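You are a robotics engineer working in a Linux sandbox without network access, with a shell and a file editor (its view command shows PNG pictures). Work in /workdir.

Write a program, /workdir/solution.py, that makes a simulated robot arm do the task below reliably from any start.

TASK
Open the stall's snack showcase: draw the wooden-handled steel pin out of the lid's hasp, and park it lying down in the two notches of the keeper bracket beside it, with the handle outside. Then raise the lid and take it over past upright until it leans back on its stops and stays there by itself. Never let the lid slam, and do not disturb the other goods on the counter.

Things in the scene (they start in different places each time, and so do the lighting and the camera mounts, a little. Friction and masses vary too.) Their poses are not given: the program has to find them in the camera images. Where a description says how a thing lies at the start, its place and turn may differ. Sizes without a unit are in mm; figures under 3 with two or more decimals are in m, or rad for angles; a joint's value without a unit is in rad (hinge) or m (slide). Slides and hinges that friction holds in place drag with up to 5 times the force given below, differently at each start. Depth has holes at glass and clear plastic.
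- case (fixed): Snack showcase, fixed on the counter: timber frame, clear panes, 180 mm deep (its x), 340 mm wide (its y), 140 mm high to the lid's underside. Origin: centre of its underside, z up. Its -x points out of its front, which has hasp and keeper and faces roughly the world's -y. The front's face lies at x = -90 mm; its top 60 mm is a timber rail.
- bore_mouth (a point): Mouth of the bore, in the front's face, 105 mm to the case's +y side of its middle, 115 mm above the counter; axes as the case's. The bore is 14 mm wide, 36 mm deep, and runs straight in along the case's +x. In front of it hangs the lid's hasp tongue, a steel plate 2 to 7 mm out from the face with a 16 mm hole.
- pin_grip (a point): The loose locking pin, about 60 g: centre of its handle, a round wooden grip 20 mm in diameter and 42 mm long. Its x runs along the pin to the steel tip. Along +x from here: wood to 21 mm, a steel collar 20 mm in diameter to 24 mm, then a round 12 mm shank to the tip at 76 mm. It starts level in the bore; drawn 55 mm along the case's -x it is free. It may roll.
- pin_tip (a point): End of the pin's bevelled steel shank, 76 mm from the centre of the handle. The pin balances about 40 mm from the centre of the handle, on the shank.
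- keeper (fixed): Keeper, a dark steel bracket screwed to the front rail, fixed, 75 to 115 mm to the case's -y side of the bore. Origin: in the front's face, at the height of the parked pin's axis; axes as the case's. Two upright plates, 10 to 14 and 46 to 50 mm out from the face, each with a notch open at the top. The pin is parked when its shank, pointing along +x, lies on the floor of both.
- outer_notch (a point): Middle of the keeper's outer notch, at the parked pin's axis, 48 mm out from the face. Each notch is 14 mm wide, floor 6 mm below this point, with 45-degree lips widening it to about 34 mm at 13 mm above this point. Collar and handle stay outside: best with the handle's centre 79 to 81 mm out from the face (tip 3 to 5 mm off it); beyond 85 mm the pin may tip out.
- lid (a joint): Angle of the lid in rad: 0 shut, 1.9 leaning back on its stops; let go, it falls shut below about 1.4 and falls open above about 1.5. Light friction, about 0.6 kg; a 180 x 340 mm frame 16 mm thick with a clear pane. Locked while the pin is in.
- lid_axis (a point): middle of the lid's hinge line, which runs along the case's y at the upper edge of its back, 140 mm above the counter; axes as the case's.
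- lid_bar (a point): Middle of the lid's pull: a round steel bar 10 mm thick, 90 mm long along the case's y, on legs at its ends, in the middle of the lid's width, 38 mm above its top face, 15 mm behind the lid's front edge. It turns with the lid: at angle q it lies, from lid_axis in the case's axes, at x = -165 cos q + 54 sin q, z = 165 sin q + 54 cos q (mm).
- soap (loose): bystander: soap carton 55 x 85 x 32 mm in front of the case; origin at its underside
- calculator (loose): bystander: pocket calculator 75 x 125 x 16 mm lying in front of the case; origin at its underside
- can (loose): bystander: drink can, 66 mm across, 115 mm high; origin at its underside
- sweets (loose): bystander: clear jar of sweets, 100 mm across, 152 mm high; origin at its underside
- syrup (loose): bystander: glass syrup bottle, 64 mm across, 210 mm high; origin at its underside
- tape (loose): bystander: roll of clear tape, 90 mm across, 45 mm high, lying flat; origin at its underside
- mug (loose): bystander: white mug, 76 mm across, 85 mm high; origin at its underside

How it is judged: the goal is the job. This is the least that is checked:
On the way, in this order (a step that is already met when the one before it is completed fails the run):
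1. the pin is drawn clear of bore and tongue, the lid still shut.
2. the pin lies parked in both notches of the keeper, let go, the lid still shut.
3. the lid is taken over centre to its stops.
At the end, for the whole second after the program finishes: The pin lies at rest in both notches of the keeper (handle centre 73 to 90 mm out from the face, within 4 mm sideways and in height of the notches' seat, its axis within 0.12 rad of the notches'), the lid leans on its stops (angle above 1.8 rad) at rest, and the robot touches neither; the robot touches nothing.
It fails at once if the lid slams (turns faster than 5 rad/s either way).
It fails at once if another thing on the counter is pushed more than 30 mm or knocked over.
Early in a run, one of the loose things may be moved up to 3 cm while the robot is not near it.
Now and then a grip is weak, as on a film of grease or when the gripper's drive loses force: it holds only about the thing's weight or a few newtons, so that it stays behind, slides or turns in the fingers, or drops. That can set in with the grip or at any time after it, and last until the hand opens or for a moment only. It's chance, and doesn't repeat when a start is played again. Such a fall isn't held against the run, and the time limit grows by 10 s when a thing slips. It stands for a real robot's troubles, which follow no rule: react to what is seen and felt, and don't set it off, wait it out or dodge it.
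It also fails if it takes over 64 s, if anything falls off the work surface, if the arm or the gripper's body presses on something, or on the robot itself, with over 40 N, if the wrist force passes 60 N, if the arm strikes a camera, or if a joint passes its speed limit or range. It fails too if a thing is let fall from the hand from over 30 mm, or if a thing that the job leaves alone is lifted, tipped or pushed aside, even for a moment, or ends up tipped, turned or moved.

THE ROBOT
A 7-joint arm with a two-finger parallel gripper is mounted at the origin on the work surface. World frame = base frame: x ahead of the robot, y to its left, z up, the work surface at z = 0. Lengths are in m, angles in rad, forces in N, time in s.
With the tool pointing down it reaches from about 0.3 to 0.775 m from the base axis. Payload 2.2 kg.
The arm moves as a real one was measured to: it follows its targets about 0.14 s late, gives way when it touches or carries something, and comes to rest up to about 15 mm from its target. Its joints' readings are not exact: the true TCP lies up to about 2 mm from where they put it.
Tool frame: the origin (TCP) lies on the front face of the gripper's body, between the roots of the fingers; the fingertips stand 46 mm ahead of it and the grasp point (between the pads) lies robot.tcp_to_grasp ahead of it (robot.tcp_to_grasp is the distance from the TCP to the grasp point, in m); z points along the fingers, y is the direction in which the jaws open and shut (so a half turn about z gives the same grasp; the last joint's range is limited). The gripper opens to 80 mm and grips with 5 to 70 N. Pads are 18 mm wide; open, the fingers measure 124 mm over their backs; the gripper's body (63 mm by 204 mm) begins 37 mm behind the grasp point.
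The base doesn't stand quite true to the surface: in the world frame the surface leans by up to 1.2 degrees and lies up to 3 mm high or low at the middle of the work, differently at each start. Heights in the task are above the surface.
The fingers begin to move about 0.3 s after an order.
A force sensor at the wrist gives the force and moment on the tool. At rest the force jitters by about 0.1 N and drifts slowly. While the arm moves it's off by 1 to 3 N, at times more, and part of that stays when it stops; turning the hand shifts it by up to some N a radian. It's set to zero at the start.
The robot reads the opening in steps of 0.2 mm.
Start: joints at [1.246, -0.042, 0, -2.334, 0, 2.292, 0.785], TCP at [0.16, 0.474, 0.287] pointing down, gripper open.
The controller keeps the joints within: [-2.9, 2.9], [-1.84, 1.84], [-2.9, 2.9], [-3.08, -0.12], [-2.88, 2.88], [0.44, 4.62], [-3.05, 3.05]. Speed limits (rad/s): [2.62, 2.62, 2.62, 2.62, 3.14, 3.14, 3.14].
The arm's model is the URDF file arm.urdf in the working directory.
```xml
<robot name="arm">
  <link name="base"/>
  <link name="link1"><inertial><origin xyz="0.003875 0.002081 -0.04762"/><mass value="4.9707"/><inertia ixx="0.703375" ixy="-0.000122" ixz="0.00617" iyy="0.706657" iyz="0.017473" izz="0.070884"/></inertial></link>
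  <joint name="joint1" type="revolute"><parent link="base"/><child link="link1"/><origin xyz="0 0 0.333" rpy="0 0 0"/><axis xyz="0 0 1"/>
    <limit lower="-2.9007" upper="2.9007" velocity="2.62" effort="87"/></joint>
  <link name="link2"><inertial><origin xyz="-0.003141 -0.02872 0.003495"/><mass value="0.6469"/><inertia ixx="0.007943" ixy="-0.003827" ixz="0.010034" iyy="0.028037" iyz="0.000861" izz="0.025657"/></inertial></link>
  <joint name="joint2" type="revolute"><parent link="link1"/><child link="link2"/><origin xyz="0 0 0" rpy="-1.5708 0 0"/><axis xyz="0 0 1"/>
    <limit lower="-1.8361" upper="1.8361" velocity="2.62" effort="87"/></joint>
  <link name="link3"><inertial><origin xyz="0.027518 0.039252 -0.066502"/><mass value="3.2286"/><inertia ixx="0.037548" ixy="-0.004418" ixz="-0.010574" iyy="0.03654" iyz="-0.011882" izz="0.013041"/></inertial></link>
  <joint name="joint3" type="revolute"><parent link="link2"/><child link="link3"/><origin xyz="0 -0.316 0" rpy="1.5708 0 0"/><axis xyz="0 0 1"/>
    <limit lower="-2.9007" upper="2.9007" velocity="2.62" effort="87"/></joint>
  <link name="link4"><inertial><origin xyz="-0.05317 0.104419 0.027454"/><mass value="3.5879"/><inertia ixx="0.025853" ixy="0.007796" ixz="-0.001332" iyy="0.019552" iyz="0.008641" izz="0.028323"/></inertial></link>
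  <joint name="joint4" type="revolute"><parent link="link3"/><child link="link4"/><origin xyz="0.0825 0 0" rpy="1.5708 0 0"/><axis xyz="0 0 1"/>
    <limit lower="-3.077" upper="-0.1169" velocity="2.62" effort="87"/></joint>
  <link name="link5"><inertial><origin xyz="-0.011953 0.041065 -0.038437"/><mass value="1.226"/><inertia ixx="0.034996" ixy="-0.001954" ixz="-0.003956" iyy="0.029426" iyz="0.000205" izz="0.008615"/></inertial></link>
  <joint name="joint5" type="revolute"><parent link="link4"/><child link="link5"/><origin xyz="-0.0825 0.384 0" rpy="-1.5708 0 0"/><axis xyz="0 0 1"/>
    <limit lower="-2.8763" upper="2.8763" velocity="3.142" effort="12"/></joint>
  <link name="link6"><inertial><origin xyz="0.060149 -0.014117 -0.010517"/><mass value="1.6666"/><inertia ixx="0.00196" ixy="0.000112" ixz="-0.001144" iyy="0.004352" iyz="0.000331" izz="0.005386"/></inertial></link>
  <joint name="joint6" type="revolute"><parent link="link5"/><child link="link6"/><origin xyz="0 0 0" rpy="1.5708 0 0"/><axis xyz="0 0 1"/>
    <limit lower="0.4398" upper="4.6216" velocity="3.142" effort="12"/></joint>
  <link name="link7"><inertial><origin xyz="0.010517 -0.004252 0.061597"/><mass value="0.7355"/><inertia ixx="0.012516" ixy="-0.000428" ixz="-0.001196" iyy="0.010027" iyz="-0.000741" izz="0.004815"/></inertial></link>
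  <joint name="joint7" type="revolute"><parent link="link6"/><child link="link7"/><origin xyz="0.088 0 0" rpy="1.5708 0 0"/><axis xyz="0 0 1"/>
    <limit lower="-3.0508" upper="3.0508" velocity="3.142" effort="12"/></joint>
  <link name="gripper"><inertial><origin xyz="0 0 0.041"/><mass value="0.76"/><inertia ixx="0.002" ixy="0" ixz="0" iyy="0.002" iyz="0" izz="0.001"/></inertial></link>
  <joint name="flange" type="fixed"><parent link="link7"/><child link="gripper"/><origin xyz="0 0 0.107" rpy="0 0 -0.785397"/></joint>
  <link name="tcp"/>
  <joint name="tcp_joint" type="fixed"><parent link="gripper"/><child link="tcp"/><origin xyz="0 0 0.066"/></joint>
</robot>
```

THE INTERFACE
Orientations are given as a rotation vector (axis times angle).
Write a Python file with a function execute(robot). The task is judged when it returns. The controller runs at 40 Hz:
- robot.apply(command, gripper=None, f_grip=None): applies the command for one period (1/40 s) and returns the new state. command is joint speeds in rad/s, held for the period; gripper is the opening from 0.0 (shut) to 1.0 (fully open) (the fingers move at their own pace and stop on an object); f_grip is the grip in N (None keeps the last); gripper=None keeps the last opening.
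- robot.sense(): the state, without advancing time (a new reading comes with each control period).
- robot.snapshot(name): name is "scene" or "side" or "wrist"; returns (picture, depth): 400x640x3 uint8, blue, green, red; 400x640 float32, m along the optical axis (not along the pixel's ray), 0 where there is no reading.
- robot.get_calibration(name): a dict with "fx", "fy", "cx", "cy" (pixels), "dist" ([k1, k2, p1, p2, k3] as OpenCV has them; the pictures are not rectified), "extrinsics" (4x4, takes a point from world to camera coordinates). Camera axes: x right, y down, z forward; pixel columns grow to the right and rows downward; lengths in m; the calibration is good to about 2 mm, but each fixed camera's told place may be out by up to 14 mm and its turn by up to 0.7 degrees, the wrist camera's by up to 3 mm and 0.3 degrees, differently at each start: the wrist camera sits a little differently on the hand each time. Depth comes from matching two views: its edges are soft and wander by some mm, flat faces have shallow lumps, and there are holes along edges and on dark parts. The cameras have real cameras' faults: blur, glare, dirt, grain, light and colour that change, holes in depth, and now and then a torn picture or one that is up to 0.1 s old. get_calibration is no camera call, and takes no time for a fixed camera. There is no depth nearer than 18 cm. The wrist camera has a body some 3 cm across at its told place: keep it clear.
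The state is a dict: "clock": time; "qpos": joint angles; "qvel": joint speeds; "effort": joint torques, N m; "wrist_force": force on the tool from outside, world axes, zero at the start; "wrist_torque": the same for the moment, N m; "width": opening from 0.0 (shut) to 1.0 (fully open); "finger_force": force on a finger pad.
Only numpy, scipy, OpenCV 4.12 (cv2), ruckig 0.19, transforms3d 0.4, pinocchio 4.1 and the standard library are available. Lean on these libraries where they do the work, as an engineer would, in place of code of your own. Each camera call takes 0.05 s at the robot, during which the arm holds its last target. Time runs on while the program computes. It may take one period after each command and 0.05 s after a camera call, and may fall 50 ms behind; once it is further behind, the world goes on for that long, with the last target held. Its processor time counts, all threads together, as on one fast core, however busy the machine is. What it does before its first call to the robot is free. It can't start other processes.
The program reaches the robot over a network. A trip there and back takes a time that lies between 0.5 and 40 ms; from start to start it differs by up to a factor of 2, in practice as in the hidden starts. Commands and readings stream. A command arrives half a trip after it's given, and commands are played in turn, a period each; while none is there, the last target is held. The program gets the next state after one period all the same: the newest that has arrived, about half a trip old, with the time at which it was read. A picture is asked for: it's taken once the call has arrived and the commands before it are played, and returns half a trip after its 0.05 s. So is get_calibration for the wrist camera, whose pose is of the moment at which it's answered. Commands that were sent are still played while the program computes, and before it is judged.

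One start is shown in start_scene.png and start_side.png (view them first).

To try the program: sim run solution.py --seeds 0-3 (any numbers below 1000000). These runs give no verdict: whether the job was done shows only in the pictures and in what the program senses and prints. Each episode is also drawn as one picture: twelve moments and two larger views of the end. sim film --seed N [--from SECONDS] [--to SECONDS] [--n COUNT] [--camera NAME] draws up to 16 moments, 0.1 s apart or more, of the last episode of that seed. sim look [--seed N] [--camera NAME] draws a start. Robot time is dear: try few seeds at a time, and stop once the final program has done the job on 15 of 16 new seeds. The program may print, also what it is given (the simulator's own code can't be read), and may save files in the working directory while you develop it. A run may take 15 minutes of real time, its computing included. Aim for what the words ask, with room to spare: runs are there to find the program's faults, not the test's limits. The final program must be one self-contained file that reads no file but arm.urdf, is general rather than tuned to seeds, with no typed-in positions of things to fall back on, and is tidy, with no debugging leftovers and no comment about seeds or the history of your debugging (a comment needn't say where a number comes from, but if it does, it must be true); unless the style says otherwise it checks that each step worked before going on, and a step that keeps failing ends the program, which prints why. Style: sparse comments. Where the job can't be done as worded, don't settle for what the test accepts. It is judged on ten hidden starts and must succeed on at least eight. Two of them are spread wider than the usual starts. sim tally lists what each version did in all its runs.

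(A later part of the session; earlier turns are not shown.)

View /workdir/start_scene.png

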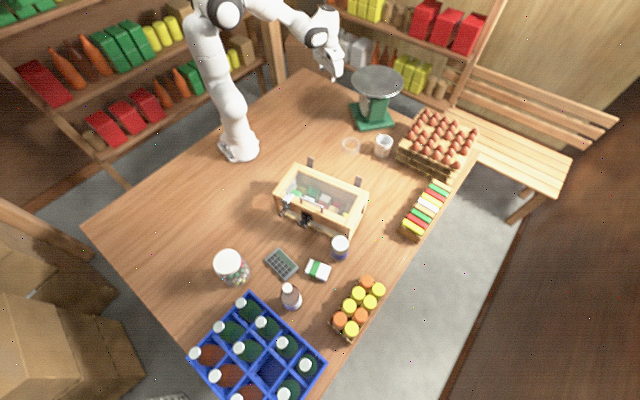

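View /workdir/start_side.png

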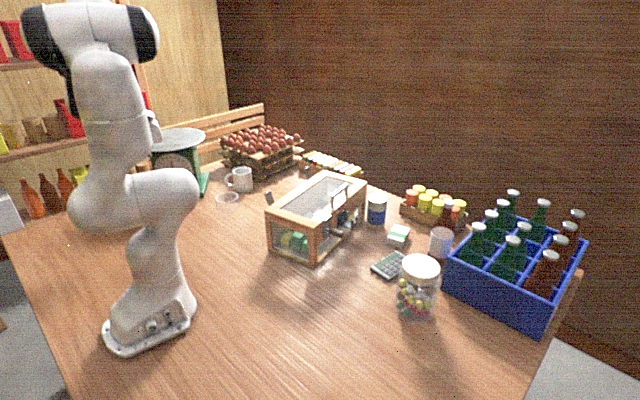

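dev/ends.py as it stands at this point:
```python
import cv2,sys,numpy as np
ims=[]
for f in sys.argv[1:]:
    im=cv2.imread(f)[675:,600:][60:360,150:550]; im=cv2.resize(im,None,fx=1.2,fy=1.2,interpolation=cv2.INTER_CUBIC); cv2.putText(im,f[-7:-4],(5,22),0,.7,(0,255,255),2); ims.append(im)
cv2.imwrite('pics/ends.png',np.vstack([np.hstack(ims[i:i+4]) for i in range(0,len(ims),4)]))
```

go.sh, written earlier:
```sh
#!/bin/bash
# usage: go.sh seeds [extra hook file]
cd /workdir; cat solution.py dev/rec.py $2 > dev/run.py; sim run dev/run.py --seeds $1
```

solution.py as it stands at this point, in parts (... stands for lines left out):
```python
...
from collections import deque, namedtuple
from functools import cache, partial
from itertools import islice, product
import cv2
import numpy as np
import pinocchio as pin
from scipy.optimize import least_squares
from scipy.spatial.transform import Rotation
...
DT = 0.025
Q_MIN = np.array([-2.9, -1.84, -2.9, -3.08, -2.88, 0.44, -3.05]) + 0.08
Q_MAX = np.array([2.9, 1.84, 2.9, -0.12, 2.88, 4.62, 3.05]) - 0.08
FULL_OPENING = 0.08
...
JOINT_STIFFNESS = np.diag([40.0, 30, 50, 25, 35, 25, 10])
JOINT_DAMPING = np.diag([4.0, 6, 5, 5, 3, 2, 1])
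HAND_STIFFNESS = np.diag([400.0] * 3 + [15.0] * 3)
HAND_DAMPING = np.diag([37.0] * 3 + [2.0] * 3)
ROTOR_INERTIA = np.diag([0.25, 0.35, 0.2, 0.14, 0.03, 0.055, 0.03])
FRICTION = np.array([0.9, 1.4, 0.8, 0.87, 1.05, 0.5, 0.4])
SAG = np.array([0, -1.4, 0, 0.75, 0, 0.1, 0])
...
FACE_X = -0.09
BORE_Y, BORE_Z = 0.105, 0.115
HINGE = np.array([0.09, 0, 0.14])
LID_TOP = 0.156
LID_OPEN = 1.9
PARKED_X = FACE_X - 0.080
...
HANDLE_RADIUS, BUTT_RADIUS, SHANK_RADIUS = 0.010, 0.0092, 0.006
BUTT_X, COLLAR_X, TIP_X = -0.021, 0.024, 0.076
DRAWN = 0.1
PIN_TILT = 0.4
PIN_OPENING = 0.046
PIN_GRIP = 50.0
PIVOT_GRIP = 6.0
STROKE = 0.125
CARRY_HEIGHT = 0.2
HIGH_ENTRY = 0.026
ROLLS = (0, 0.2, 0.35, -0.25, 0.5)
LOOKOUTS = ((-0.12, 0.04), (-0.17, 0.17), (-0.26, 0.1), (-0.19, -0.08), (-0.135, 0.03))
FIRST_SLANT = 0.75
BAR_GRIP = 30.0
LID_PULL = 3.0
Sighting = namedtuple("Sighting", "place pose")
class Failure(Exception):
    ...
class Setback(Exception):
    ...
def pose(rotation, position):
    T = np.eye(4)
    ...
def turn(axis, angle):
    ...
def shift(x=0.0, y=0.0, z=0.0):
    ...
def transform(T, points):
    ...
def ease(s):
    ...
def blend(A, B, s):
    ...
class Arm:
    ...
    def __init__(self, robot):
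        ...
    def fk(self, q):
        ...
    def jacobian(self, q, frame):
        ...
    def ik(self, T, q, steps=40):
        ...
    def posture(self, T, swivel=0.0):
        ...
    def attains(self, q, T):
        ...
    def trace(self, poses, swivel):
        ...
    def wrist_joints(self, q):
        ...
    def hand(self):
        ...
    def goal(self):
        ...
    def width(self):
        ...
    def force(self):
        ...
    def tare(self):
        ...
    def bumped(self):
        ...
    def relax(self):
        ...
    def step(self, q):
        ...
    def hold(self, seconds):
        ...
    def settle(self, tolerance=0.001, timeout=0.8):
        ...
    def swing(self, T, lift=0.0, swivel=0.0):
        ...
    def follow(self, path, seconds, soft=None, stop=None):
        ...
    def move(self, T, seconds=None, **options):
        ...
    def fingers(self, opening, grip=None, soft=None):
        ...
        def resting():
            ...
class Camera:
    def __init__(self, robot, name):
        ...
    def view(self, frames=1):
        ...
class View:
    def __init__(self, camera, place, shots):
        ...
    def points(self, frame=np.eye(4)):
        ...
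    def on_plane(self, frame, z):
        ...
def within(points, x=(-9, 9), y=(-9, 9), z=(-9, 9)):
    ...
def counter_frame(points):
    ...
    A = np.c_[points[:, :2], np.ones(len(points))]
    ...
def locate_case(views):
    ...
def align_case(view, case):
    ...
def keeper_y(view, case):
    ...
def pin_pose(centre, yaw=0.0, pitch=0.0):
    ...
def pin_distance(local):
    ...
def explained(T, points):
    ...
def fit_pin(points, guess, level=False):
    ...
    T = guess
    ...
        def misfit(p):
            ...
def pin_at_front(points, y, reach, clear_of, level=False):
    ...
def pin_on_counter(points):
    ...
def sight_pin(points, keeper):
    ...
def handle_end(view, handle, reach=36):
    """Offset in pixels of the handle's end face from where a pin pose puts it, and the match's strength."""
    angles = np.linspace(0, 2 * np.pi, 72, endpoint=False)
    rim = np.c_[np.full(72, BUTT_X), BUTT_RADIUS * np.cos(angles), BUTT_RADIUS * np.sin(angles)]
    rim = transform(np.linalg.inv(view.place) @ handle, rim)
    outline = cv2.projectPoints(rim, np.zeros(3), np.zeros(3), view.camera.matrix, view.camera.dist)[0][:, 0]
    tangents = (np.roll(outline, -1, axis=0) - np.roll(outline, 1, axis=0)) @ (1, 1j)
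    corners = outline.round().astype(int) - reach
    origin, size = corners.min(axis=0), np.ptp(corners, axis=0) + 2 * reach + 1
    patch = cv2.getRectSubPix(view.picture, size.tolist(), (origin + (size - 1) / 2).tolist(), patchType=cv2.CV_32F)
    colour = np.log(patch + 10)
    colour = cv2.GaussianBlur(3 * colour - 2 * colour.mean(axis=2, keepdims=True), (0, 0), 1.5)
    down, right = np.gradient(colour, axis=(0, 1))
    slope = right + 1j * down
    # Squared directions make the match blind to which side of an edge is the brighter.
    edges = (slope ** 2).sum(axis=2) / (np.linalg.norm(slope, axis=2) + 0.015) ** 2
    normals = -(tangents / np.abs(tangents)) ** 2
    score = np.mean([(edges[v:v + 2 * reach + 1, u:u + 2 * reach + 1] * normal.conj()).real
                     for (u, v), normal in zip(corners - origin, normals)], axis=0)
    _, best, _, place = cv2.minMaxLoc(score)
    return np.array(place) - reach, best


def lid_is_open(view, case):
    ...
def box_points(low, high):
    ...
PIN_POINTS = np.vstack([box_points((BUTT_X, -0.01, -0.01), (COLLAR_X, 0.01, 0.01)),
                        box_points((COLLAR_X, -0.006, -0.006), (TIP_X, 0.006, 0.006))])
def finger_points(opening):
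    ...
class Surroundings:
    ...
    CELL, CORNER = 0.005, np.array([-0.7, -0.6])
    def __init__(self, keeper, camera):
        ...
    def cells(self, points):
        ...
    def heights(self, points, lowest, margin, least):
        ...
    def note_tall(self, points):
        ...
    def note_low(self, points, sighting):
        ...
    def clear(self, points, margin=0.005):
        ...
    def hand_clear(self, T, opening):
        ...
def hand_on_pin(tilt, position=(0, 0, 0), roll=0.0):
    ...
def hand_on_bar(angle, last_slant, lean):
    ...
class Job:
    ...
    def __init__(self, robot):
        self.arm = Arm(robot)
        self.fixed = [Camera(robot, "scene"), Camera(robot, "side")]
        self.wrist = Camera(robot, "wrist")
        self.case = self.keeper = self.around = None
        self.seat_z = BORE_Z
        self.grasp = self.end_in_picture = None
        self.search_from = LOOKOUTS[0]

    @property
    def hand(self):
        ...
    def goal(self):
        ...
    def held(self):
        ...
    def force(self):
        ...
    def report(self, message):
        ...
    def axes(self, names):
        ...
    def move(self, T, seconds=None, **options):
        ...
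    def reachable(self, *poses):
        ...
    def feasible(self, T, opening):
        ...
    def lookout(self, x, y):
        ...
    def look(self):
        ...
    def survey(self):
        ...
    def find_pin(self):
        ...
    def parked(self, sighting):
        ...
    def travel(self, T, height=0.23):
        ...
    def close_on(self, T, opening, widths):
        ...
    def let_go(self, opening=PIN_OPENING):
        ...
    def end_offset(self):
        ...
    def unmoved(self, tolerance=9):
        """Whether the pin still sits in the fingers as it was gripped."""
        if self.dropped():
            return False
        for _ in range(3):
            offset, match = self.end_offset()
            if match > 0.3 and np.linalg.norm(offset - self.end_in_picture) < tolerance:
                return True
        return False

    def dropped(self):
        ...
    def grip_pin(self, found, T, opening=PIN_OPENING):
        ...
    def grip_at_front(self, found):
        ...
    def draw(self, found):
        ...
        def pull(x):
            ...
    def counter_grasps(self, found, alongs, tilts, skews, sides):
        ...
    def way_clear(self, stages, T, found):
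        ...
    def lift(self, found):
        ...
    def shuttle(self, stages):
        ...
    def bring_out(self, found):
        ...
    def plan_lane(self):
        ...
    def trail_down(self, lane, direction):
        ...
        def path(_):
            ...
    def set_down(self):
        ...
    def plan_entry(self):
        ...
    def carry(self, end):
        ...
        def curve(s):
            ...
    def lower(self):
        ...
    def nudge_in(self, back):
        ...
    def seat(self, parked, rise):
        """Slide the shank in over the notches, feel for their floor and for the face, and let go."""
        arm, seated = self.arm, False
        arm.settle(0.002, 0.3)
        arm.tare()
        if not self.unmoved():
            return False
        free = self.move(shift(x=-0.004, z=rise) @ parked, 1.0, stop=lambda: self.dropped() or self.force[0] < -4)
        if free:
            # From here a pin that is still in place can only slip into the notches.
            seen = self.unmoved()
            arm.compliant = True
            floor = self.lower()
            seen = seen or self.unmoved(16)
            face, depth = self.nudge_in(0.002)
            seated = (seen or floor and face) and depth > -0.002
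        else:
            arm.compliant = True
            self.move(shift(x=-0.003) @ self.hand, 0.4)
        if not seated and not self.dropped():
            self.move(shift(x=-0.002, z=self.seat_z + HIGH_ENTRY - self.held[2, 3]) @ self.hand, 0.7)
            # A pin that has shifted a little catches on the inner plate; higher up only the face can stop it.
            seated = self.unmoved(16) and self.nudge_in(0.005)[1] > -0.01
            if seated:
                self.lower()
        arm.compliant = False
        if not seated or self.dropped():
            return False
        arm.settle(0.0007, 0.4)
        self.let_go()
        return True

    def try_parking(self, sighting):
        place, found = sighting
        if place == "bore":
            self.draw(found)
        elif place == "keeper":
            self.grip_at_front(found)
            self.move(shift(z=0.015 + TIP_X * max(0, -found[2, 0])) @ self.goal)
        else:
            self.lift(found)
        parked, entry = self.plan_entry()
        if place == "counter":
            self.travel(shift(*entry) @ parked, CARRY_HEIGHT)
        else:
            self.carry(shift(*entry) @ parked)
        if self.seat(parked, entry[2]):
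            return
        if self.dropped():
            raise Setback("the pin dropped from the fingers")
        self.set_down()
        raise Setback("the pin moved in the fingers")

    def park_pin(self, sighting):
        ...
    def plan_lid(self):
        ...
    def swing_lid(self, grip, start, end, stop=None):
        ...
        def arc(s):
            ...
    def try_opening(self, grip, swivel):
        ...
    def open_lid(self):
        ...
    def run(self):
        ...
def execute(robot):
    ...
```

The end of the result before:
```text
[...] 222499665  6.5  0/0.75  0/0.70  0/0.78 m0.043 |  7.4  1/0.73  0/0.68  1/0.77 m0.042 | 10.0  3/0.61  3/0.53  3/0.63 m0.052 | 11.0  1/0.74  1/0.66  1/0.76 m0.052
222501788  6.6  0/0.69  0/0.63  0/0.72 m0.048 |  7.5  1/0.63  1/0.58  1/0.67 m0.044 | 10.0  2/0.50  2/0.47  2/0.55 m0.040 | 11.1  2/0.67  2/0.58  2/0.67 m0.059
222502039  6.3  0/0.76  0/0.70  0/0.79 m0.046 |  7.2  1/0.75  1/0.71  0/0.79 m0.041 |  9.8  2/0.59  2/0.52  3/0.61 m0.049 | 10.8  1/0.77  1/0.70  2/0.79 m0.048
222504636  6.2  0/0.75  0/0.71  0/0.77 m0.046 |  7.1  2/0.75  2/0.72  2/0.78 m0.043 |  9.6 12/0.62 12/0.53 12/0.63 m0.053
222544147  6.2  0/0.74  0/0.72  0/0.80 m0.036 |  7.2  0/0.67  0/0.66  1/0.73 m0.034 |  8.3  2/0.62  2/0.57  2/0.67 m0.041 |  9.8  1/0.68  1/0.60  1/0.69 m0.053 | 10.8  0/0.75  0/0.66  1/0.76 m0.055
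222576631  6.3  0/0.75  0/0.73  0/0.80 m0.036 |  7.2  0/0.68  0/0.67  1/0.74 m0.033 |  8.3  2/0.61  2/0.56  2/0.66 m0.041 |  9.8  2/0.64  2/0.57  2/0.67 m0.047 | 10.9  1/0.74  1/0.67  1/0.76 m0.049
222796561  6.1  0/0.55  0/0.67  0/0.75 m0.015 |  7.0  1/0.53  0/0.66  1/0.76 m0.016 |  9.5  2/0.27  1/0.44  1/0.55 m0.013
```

```bash
cd /workdir && python3 - <<'EOF'
s=open('solution.py').read()
old='''    # Squared directions make the match blind to which side of an edge is the brighter.
    edges = (slope ** 2).sum(axis=2) / (np.linalg.norm(slope, axis=2) + 0.015) ** 2
'''
new='''    contrast = np.linalg.norm(slope, axis=2)
    # Squared directions make the match blind to which side of an edge is the brighter.
    edges = (slope ** 2).sum(axis=2) / (contrast + 0.25 * np.median(contrast) + 0.0005) ** 2
'''
assert old in s; s=s.replace(old,new)
s=s.replace("if match > 0.3 and","if match > 0.25 and")
old='''        if not self.unmoved():
            return False
        free ='''
new='''        # The picture may be at fault, so after one fresh grip the pin is tried by feel.
        if not self.unmoved() and not self.laid_down:
            return False
        free ='''
assert old in s; s=s.replace(old,new)
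s=s.replace('''        self.search_from = LOOKOUTS[0]

    @property''','''        self.search_from = LOOKOUTS[0]
        self.laid_down = False

    @property''')
s=s.replace('''        self.set_down()
        raise Setback''','''        self.set_down()
        self.laid_down = True
        raise Setback''')
open('solution.py','w').write(s)
EOF
grep -n "laid_down" solution.py
# blind the picture check wholly after the draw, to exercise the by-feel path
cat > dev/hook2.py <<'EOF'
_u=Job.unmoved
Job.unmoved=lambda j,tolerance=9: _u(j,tolerance) if j.arm.state['clock']<8 else False
EOF
dev/go.sh 306 ; dev/go.sh 224 dev/hook2.py
```

```text
633:        self.laid_down = False
994:        if not self.unmoved() and not self.laid_down:
1040:        self.laid_down = True
seed 306: ran (30.27 s, 0.43 s of it while the program computed)
  peaks (forces smoothed over 0.04 s; joint_speed as a share of its limit): {'wrist_N': 10.03, 'joint_speed': 0.56}
  printed:
    16.8 s: the pin is parked, its handle 80.3 mm out and 1.9 mm aside
    28.9 s: the lid leans on its stops
    data/r_222892898.pkl t=28.9
seed 306 drawn, picture: /workdir/pics/film_86_306.png
1 run
seed 224: ran (48.36 s, 0.42 s of it while the program computed)
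  peaks (forces smoothed over 0.04 s; joint_speed as a share of its limit): {'wrist_N': 6.9, 'joint_speed': 0.57}
  printed:
    17.8 s: the pin moved in the fingers
    19.5 s: the pin is not parked yet, it is at the counter
    34.8 s: the pin is parked, its handle 78.2 mm out and 1.6 mm aside
    47.0 s: the lid leans on its stops
    data/r_222968538.pkl t=47.0
seed 224 drawn, picture: /workdir/pics/film_87_224.png
1 run
```

```bash
cd /workdir; md5sum solution.py; sim run solution.py --seeds 400-407 | grep -v drawn,
```

```text
706b787d9eb5ca416f5be41643b7907e  solution.py
seed 400: ran (30.57 s, 0.38 s of it while the program computed)
  peaks (forces smoothed over 0.04 s; joint_speed as a share of its limit): {'wrist_N': 6.69, 'joint_speed': 0.56}
  printed:
    17.1 s: the pin is parked, its handle 78.9 mm out and -1.8 mm aside
    29.2 s: the lid leans on its stops
seed 401: ran (30.32 s, 0.38 s of it while the program computed)
  peaks (forces smoothed over 0.04 s; joint_speed as a share of its limit): {'wrist_N': 10.24, 'joint_speed': 0.57}
  printed:
    16.8 s: the pin is parked, its handle 79.7 mm out and 0.2 mm aside
    29.0 s: the lid leans on its stops
seed 402: ran (30.59 s, 0.39 s of it while the program computed)
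  peaks (forces smoothed over 0.04 s; joint_speed as a share of its limit): {'wrist_N': 10.55, 'joint_speed': 0.58}
  printed:
    17.0 s: the pin is parked, its handle 78.5 mm out and 1.2 mm aside
    29.2 s: the lid leans on its stops
seed 403: ran (30.43 s, 0.41 s of it while the program computed)
  peaks (forces smoothed over 0.04 s; joint_speed as a share of its limit): {'wrist_N': 10.88, 'joint_speed': 0.56}
  printed:
    16.9 s: the pin is parked, its handle 79.2 mm out and 1.6 mm aside
    29.1 s: the lid leans on its stops
seed 404: ran (30.4 s, 0.3 s of it while the program computed)
  peaks (forces smoothed over 0.04 s; joint_speed as a share of its limit): {'wrist_N': 12.2, 'joint_speed': 0.57}
  printed:
    16.9 s: the pin is parked, its handle 79.1 mm out and 2.2 mm aside
    29.0 s: the lid leans on its stops
seed 405: ran (30.58 s, 0.43 s of it while the program computed)
  peaks (forces smoothed over 0.04 s; joint_speed as a share of its limit): {'wrist_N': 7.33, 'joint_speed': 0.57}
  printed:
    17.1 s: the pin is parked, its handle 79.3 mm out and 1.9 mm aside
    29.2 s: the lid leans on its stops
seed 406: ran (30.29 s, 0.33 s of it while the program computed)
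  peaks (forces smoothed over 0.04 s; joint_speed as a share of its limit): {'wrist_N': 10.5, 'joint_speed': 0.57}
  printed:
    16.7 s: the pin is parked, its handle 79.4 mm out and 2.4 mm aside
    28.9 s: the lid leans on its stops
seed 407: ran (30.32 s, 0.38 s of it while the program computed)
  peaks (forces smoothed over 0.04 s; joint_speed as a share of its limit): {'wrist_N': 13.2, 'joint_speed': 0.58}
  printed:
    16.7 s: the pin is parked, its handle 79.8 mm out and 0.8 mm aside
    29.0 s: the lid leans on its stops
8 run
```

```bash
cd /workdir; sim run solution.py --seeds 408-415 | grep -v drawn,; python3 dev/ends.py $(for s in $(seq 400 415); do ls -t pics/film_*_$s.png | head -1; done); sim tally | tail -12
```

```text
seed 408: ran (30.82 s, 0.35 s of it while the program computed)
  peaks (forces smoothed over 0.04 s; joint_speed as a share of its limit): {'wrist_N': 6.4, 'joint_speed': 0.57}
  printed:
    17.3 s: the pin is parked, its handle 79.6 mm out and -1.3 mm aside
    29.5 s: the lid leans on its stops
seed 409: ran (31.17 s, 0.42 s of it while the program computed)
  peaks (forces smoothed over 0.04 s; joint_speed as a share of its limit): {'wrist_N': 6.15, 'joint_speed': 0.55}
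  printed:
    17.7 s: the pin is parked, its handle 79.4 mm out and 1.9 mm aside
    29.8 s: the lid leans on its stops
seed 410: ran (30.55 s, 0.34 s of it while the program computed)
  peaks (forces smoothed over 0.04 s; joint_speed as a share of its limit): {'wrist_N': 8.53, 'joint_speed': 0.57}
  printed:
    17.0 s: the pin is parked, its handle 79.8 mm out and 1.4 mm aside
    29.2 s: the lid leans on its stops
seed 411: ran (30.32 s, 0.38 s of it while the program computed)
  peaks (forces smoothed over 0.04 s; joint_speed as a share of its limit): {'wrist_N': 5.86, 'joint_speed': 0.57}
  printed:
    16.7 s: the pin is parked, its handle 79.0 mm out and 0.7 mm aside
    29.0 s: the lid leans on its stops
seed 412: ran (30.68 s, 0.32 s of it while the program computed)
  peaks (forces smoothed over 0.04 s; joint_speed as a share of its limit): {'wrist_N': 12.18, 'joint_speed': 0.59}
  printed:
    16.9 s: the pin is parked, its handle 79.1 mm out and -1.0 mm aside
    29.3 s: the lid leans on its stops
seed 413: ran (30.75 s, 0.44 s of it while the program computed)
  peaks (forces smoothed over 0.04 s; joint_speed as a share of its limit): {'wrist_N': 10.69, 'joint_speed': 0.57}
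  printed:
    17.2 s: the pin is parked, its handle 79.9 mm out and -0.6 mm aside
    29.4 s: the lid leans on its stops
seed 414: ran (31.52 s, 0.29 s of it while the program computed)
  peaks (forces smoothed over 0.04 s; joint_speed as a share of its limit): {'wrist_N': 7.76, 'joint_speed': 0.56}
  printed:
    18.1 s: the pin is parked, its handle 79.2 mm out and 0.1 mm aside
    30.2 s: the lid leans on its stops
seed 415: ran (30.43 s, 0.38 s of it while the program computed)
  peaks (forces smoothed over 0.04 s; joint_speed as a share of its limit): {'wrist_N': 12.14, 'joint_speed': 0.57}
  printed:
    16.8 s: the pin is parked, its handle 80.5 mm out and -0.0 mm aside
    29.1 s: the lid leans on its stops
8 run
version 26, dev/run.py: 1 runs, on seeds 215; peak wrist force 4 N, highest fall 0 mm, largest shift of a thing to be left alone 0 mm
version 27, dev/run.py: 2 runs, on seeds 215-216; peak wrist force 7 N, highest fall 29 mm, largest shift of a thing to be left alone 0 mm
version 28, dev/run.py: 3 runs, on seeds 215,217-218; peak wrist force 9 N, highest fall 1 mm, largest shift of a thing to be left alone 0 mm
version 29, dev/run.py: 2 runs, on seeds 217,219; peak wrist force 8 N, highest fall 1 mm, largest shift of a thing to be left alone 0 mm
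version 30, dev/run.py: 4 runs, on seeds 215,220-222; peak wrist force 5 N, highest fall 1 mm, largest shift of a thing to be left alone 0 mm
version 31, dev/run.py: 1 runs, on seeds 223; peak wrist force 3 N, highest fall 0 mm, largest shift of a thing to be left alone 0 mm
version 32, dev/run.py: 1 runs, on seeds 223; peak wrist force 5 N, highest fall 0 mm, largest shift of a thing to be left alone 0 mm
version 33, solution.py: 8 runs, on seeds 300-307; peak wrist force 13 N, highest fall 3 mm, largest shift of a thing to be left alone 0 mm
version 34, dev/run.py: 1 runs, on seeds 306; peak wrist force 2 N, highest fall 1 mm, largest shift of a thing to be left alone 0 mm
version 35, dev/run.py: 1 runs, on seeds 306; peak wrist force 10 N, highest fall 0 mm, largest shift of a thing to be left alone 0 mm
version 36, dev/run.py: 1 runs, on seeds 224; peak wrist force 7 N, highest fall 2 mm, largest shift of a thing to be left alone 0 mm
version 37, solution.py as it stands: 16 runs, on seeds 400-415; peak wrist force 13 N, highest fall 0 mm, largest shift of a thing to be left alone 0 mm
```

View /workdir/pics/ends.png

```bash
cd /workdir; md5sum solution.py; grep -n "#" solution.py; grep -n "open(\|print(\|seed" solution.py; python3 -m pyflakes solution.py 2>&1 | head; sim tally | head -30 | cut -c1-220
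```

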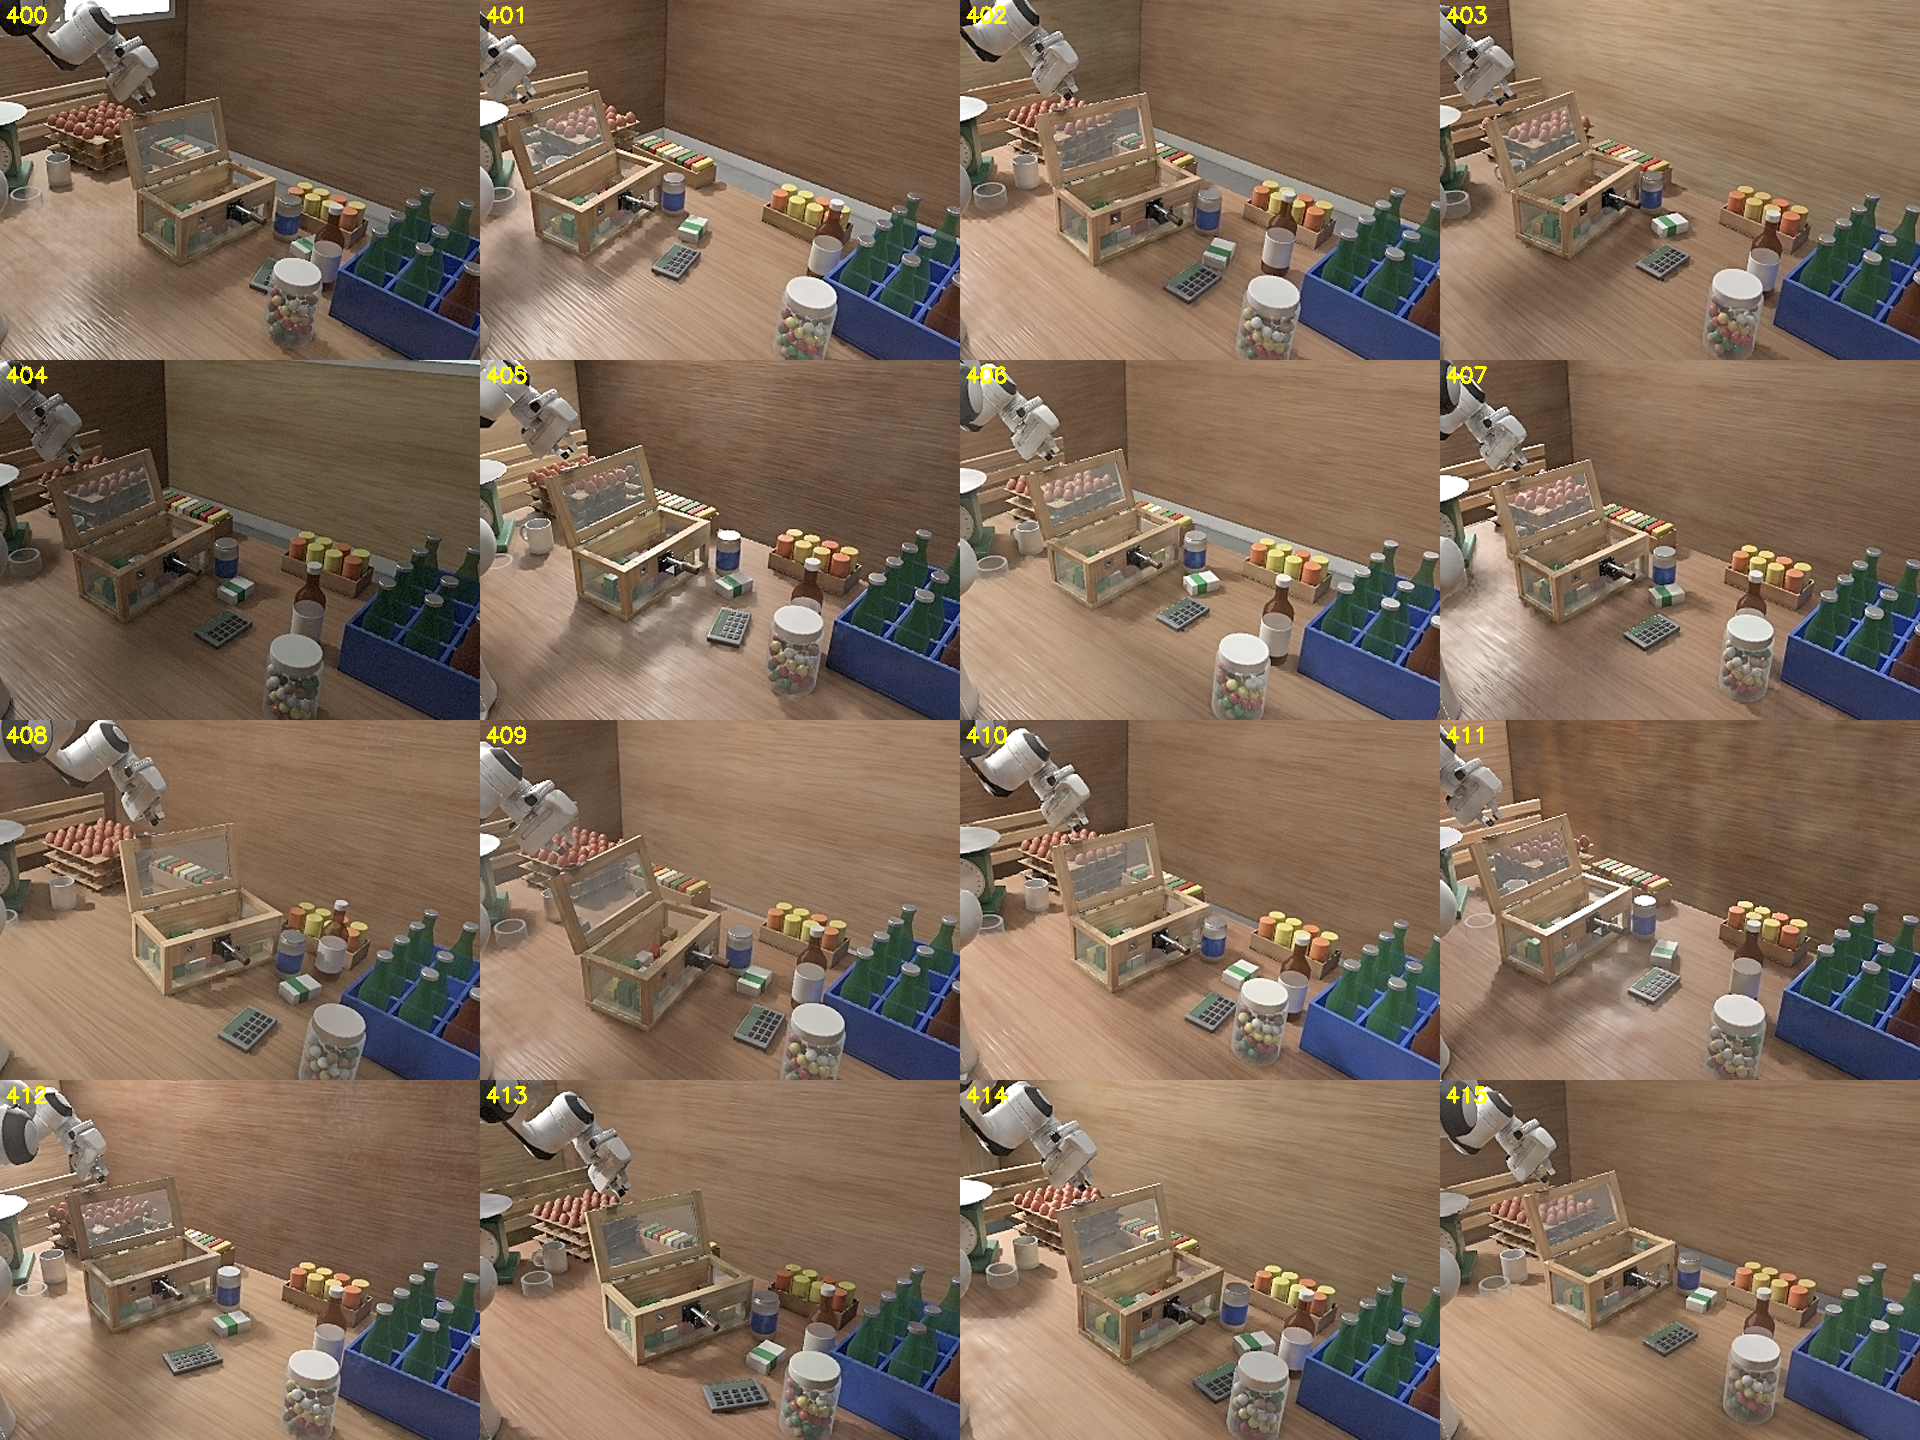

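```text
706b787d9eb5ca416f5be41643b7907e  solution.py
19:# The arm's controller and friction, fitted to its joint torques.
28:# Case frame.
36:# Pin frame.
517:    # Squared directions make the match blind to which side of an edge is the brighter.
871:            # A skewed grip is not to be trusted with the pin's weight.
913:            # Slowly where an upright pin touches down, or it is pushed up into the palm.
970:            # The tip touched first: a light grip lets the pin turn level.
993:        # The picture may be at fault, so after one fresh grip the pin is tried by feel.
998:            # From here a pin that is still in place can only slip into the notches.
1010:            # A pin that has shifted a little catches on the inner plate; higher up only the face can stop it.
1068:                # A strong lean brings the gripper's body close to the lid's edge.
526:def lid_is_open(view, case):
653:        print(f"{self.arm.state['clock']:.1f} s: {message}")
1122:            if any(lid_is_open(camera.view(), self.case) for camera in 2 * self.fixed):
1139:        print(f"Stopped: {reason}")
versions 1-25: 62 runs
version 26, dev/run.py: 1 runs, on seeds 215; peak wrist force 4 N, highest fall 0 mm, largest shift of a thing to be left alone 0 mm
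version 27, dev/run.py: 2 runs, on seeds 215-216; peak wrist force 7 N, highest fall 29 mm, largest shift of a thing to be left alone 0 mm
version 28, dev/run.py: 3 runs, on seeds 215,217-218; peak wrist force 9 N, highest fall 1 mm, largest shift of a thing to be left alone 0 mm
version 29, dev/run.py: 2 runs, on seeds 217,219; peak wrist force 8 N, highest fall 1 mm, largest shift of a thing to be left alone 0 mm
version 30, dev/run.py: 4 runs, on seeds 215,220-222; peak wrist force 5 N, highest fall 1 mm, largest shift of a thing to be left alone 0 mm
version 31, dev/run.py: 1 runs, on seeds 223; peak wrist force 3 N, highest fall 0 mm, largest shift of a thing to be left alone 0 mm
version 32, dev/run.py: 1 runs, on seeds 223; peak wrist force 5 N, highest fall 0 mm, largest shift of a thing to be left alone 0 mm
version 33, solution.py: 8 runs, on seeds 300-307; peak wrist force 13 N, highest fall 3 mm, largest shift of a thing to be left alone 0 mm
version 34, dev/run.py: 1 runs, on seeds 306; peak wrist force 2 N, highest fall 1 mm, largest shift of a thing to be left alone 0 mm
version 35, dev/run.py: 1 runs, on seeds 306; peak wrist force 10 N, highest fall 0 mm, largest shift of a thing to be left alone 0 mm
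version 36, dev/run.py: 1 runs, on seeds 224; peak wrist force 7 N, highest fall 2 mm, largest shift of a thing to be left alone 0 mm
version 37, solution.py as it stands: 16 runs, on seeds 400-415; peak wrist force 13 N, highest fall 0 mm, largest shift of a thing to be left alone 0 mm
```

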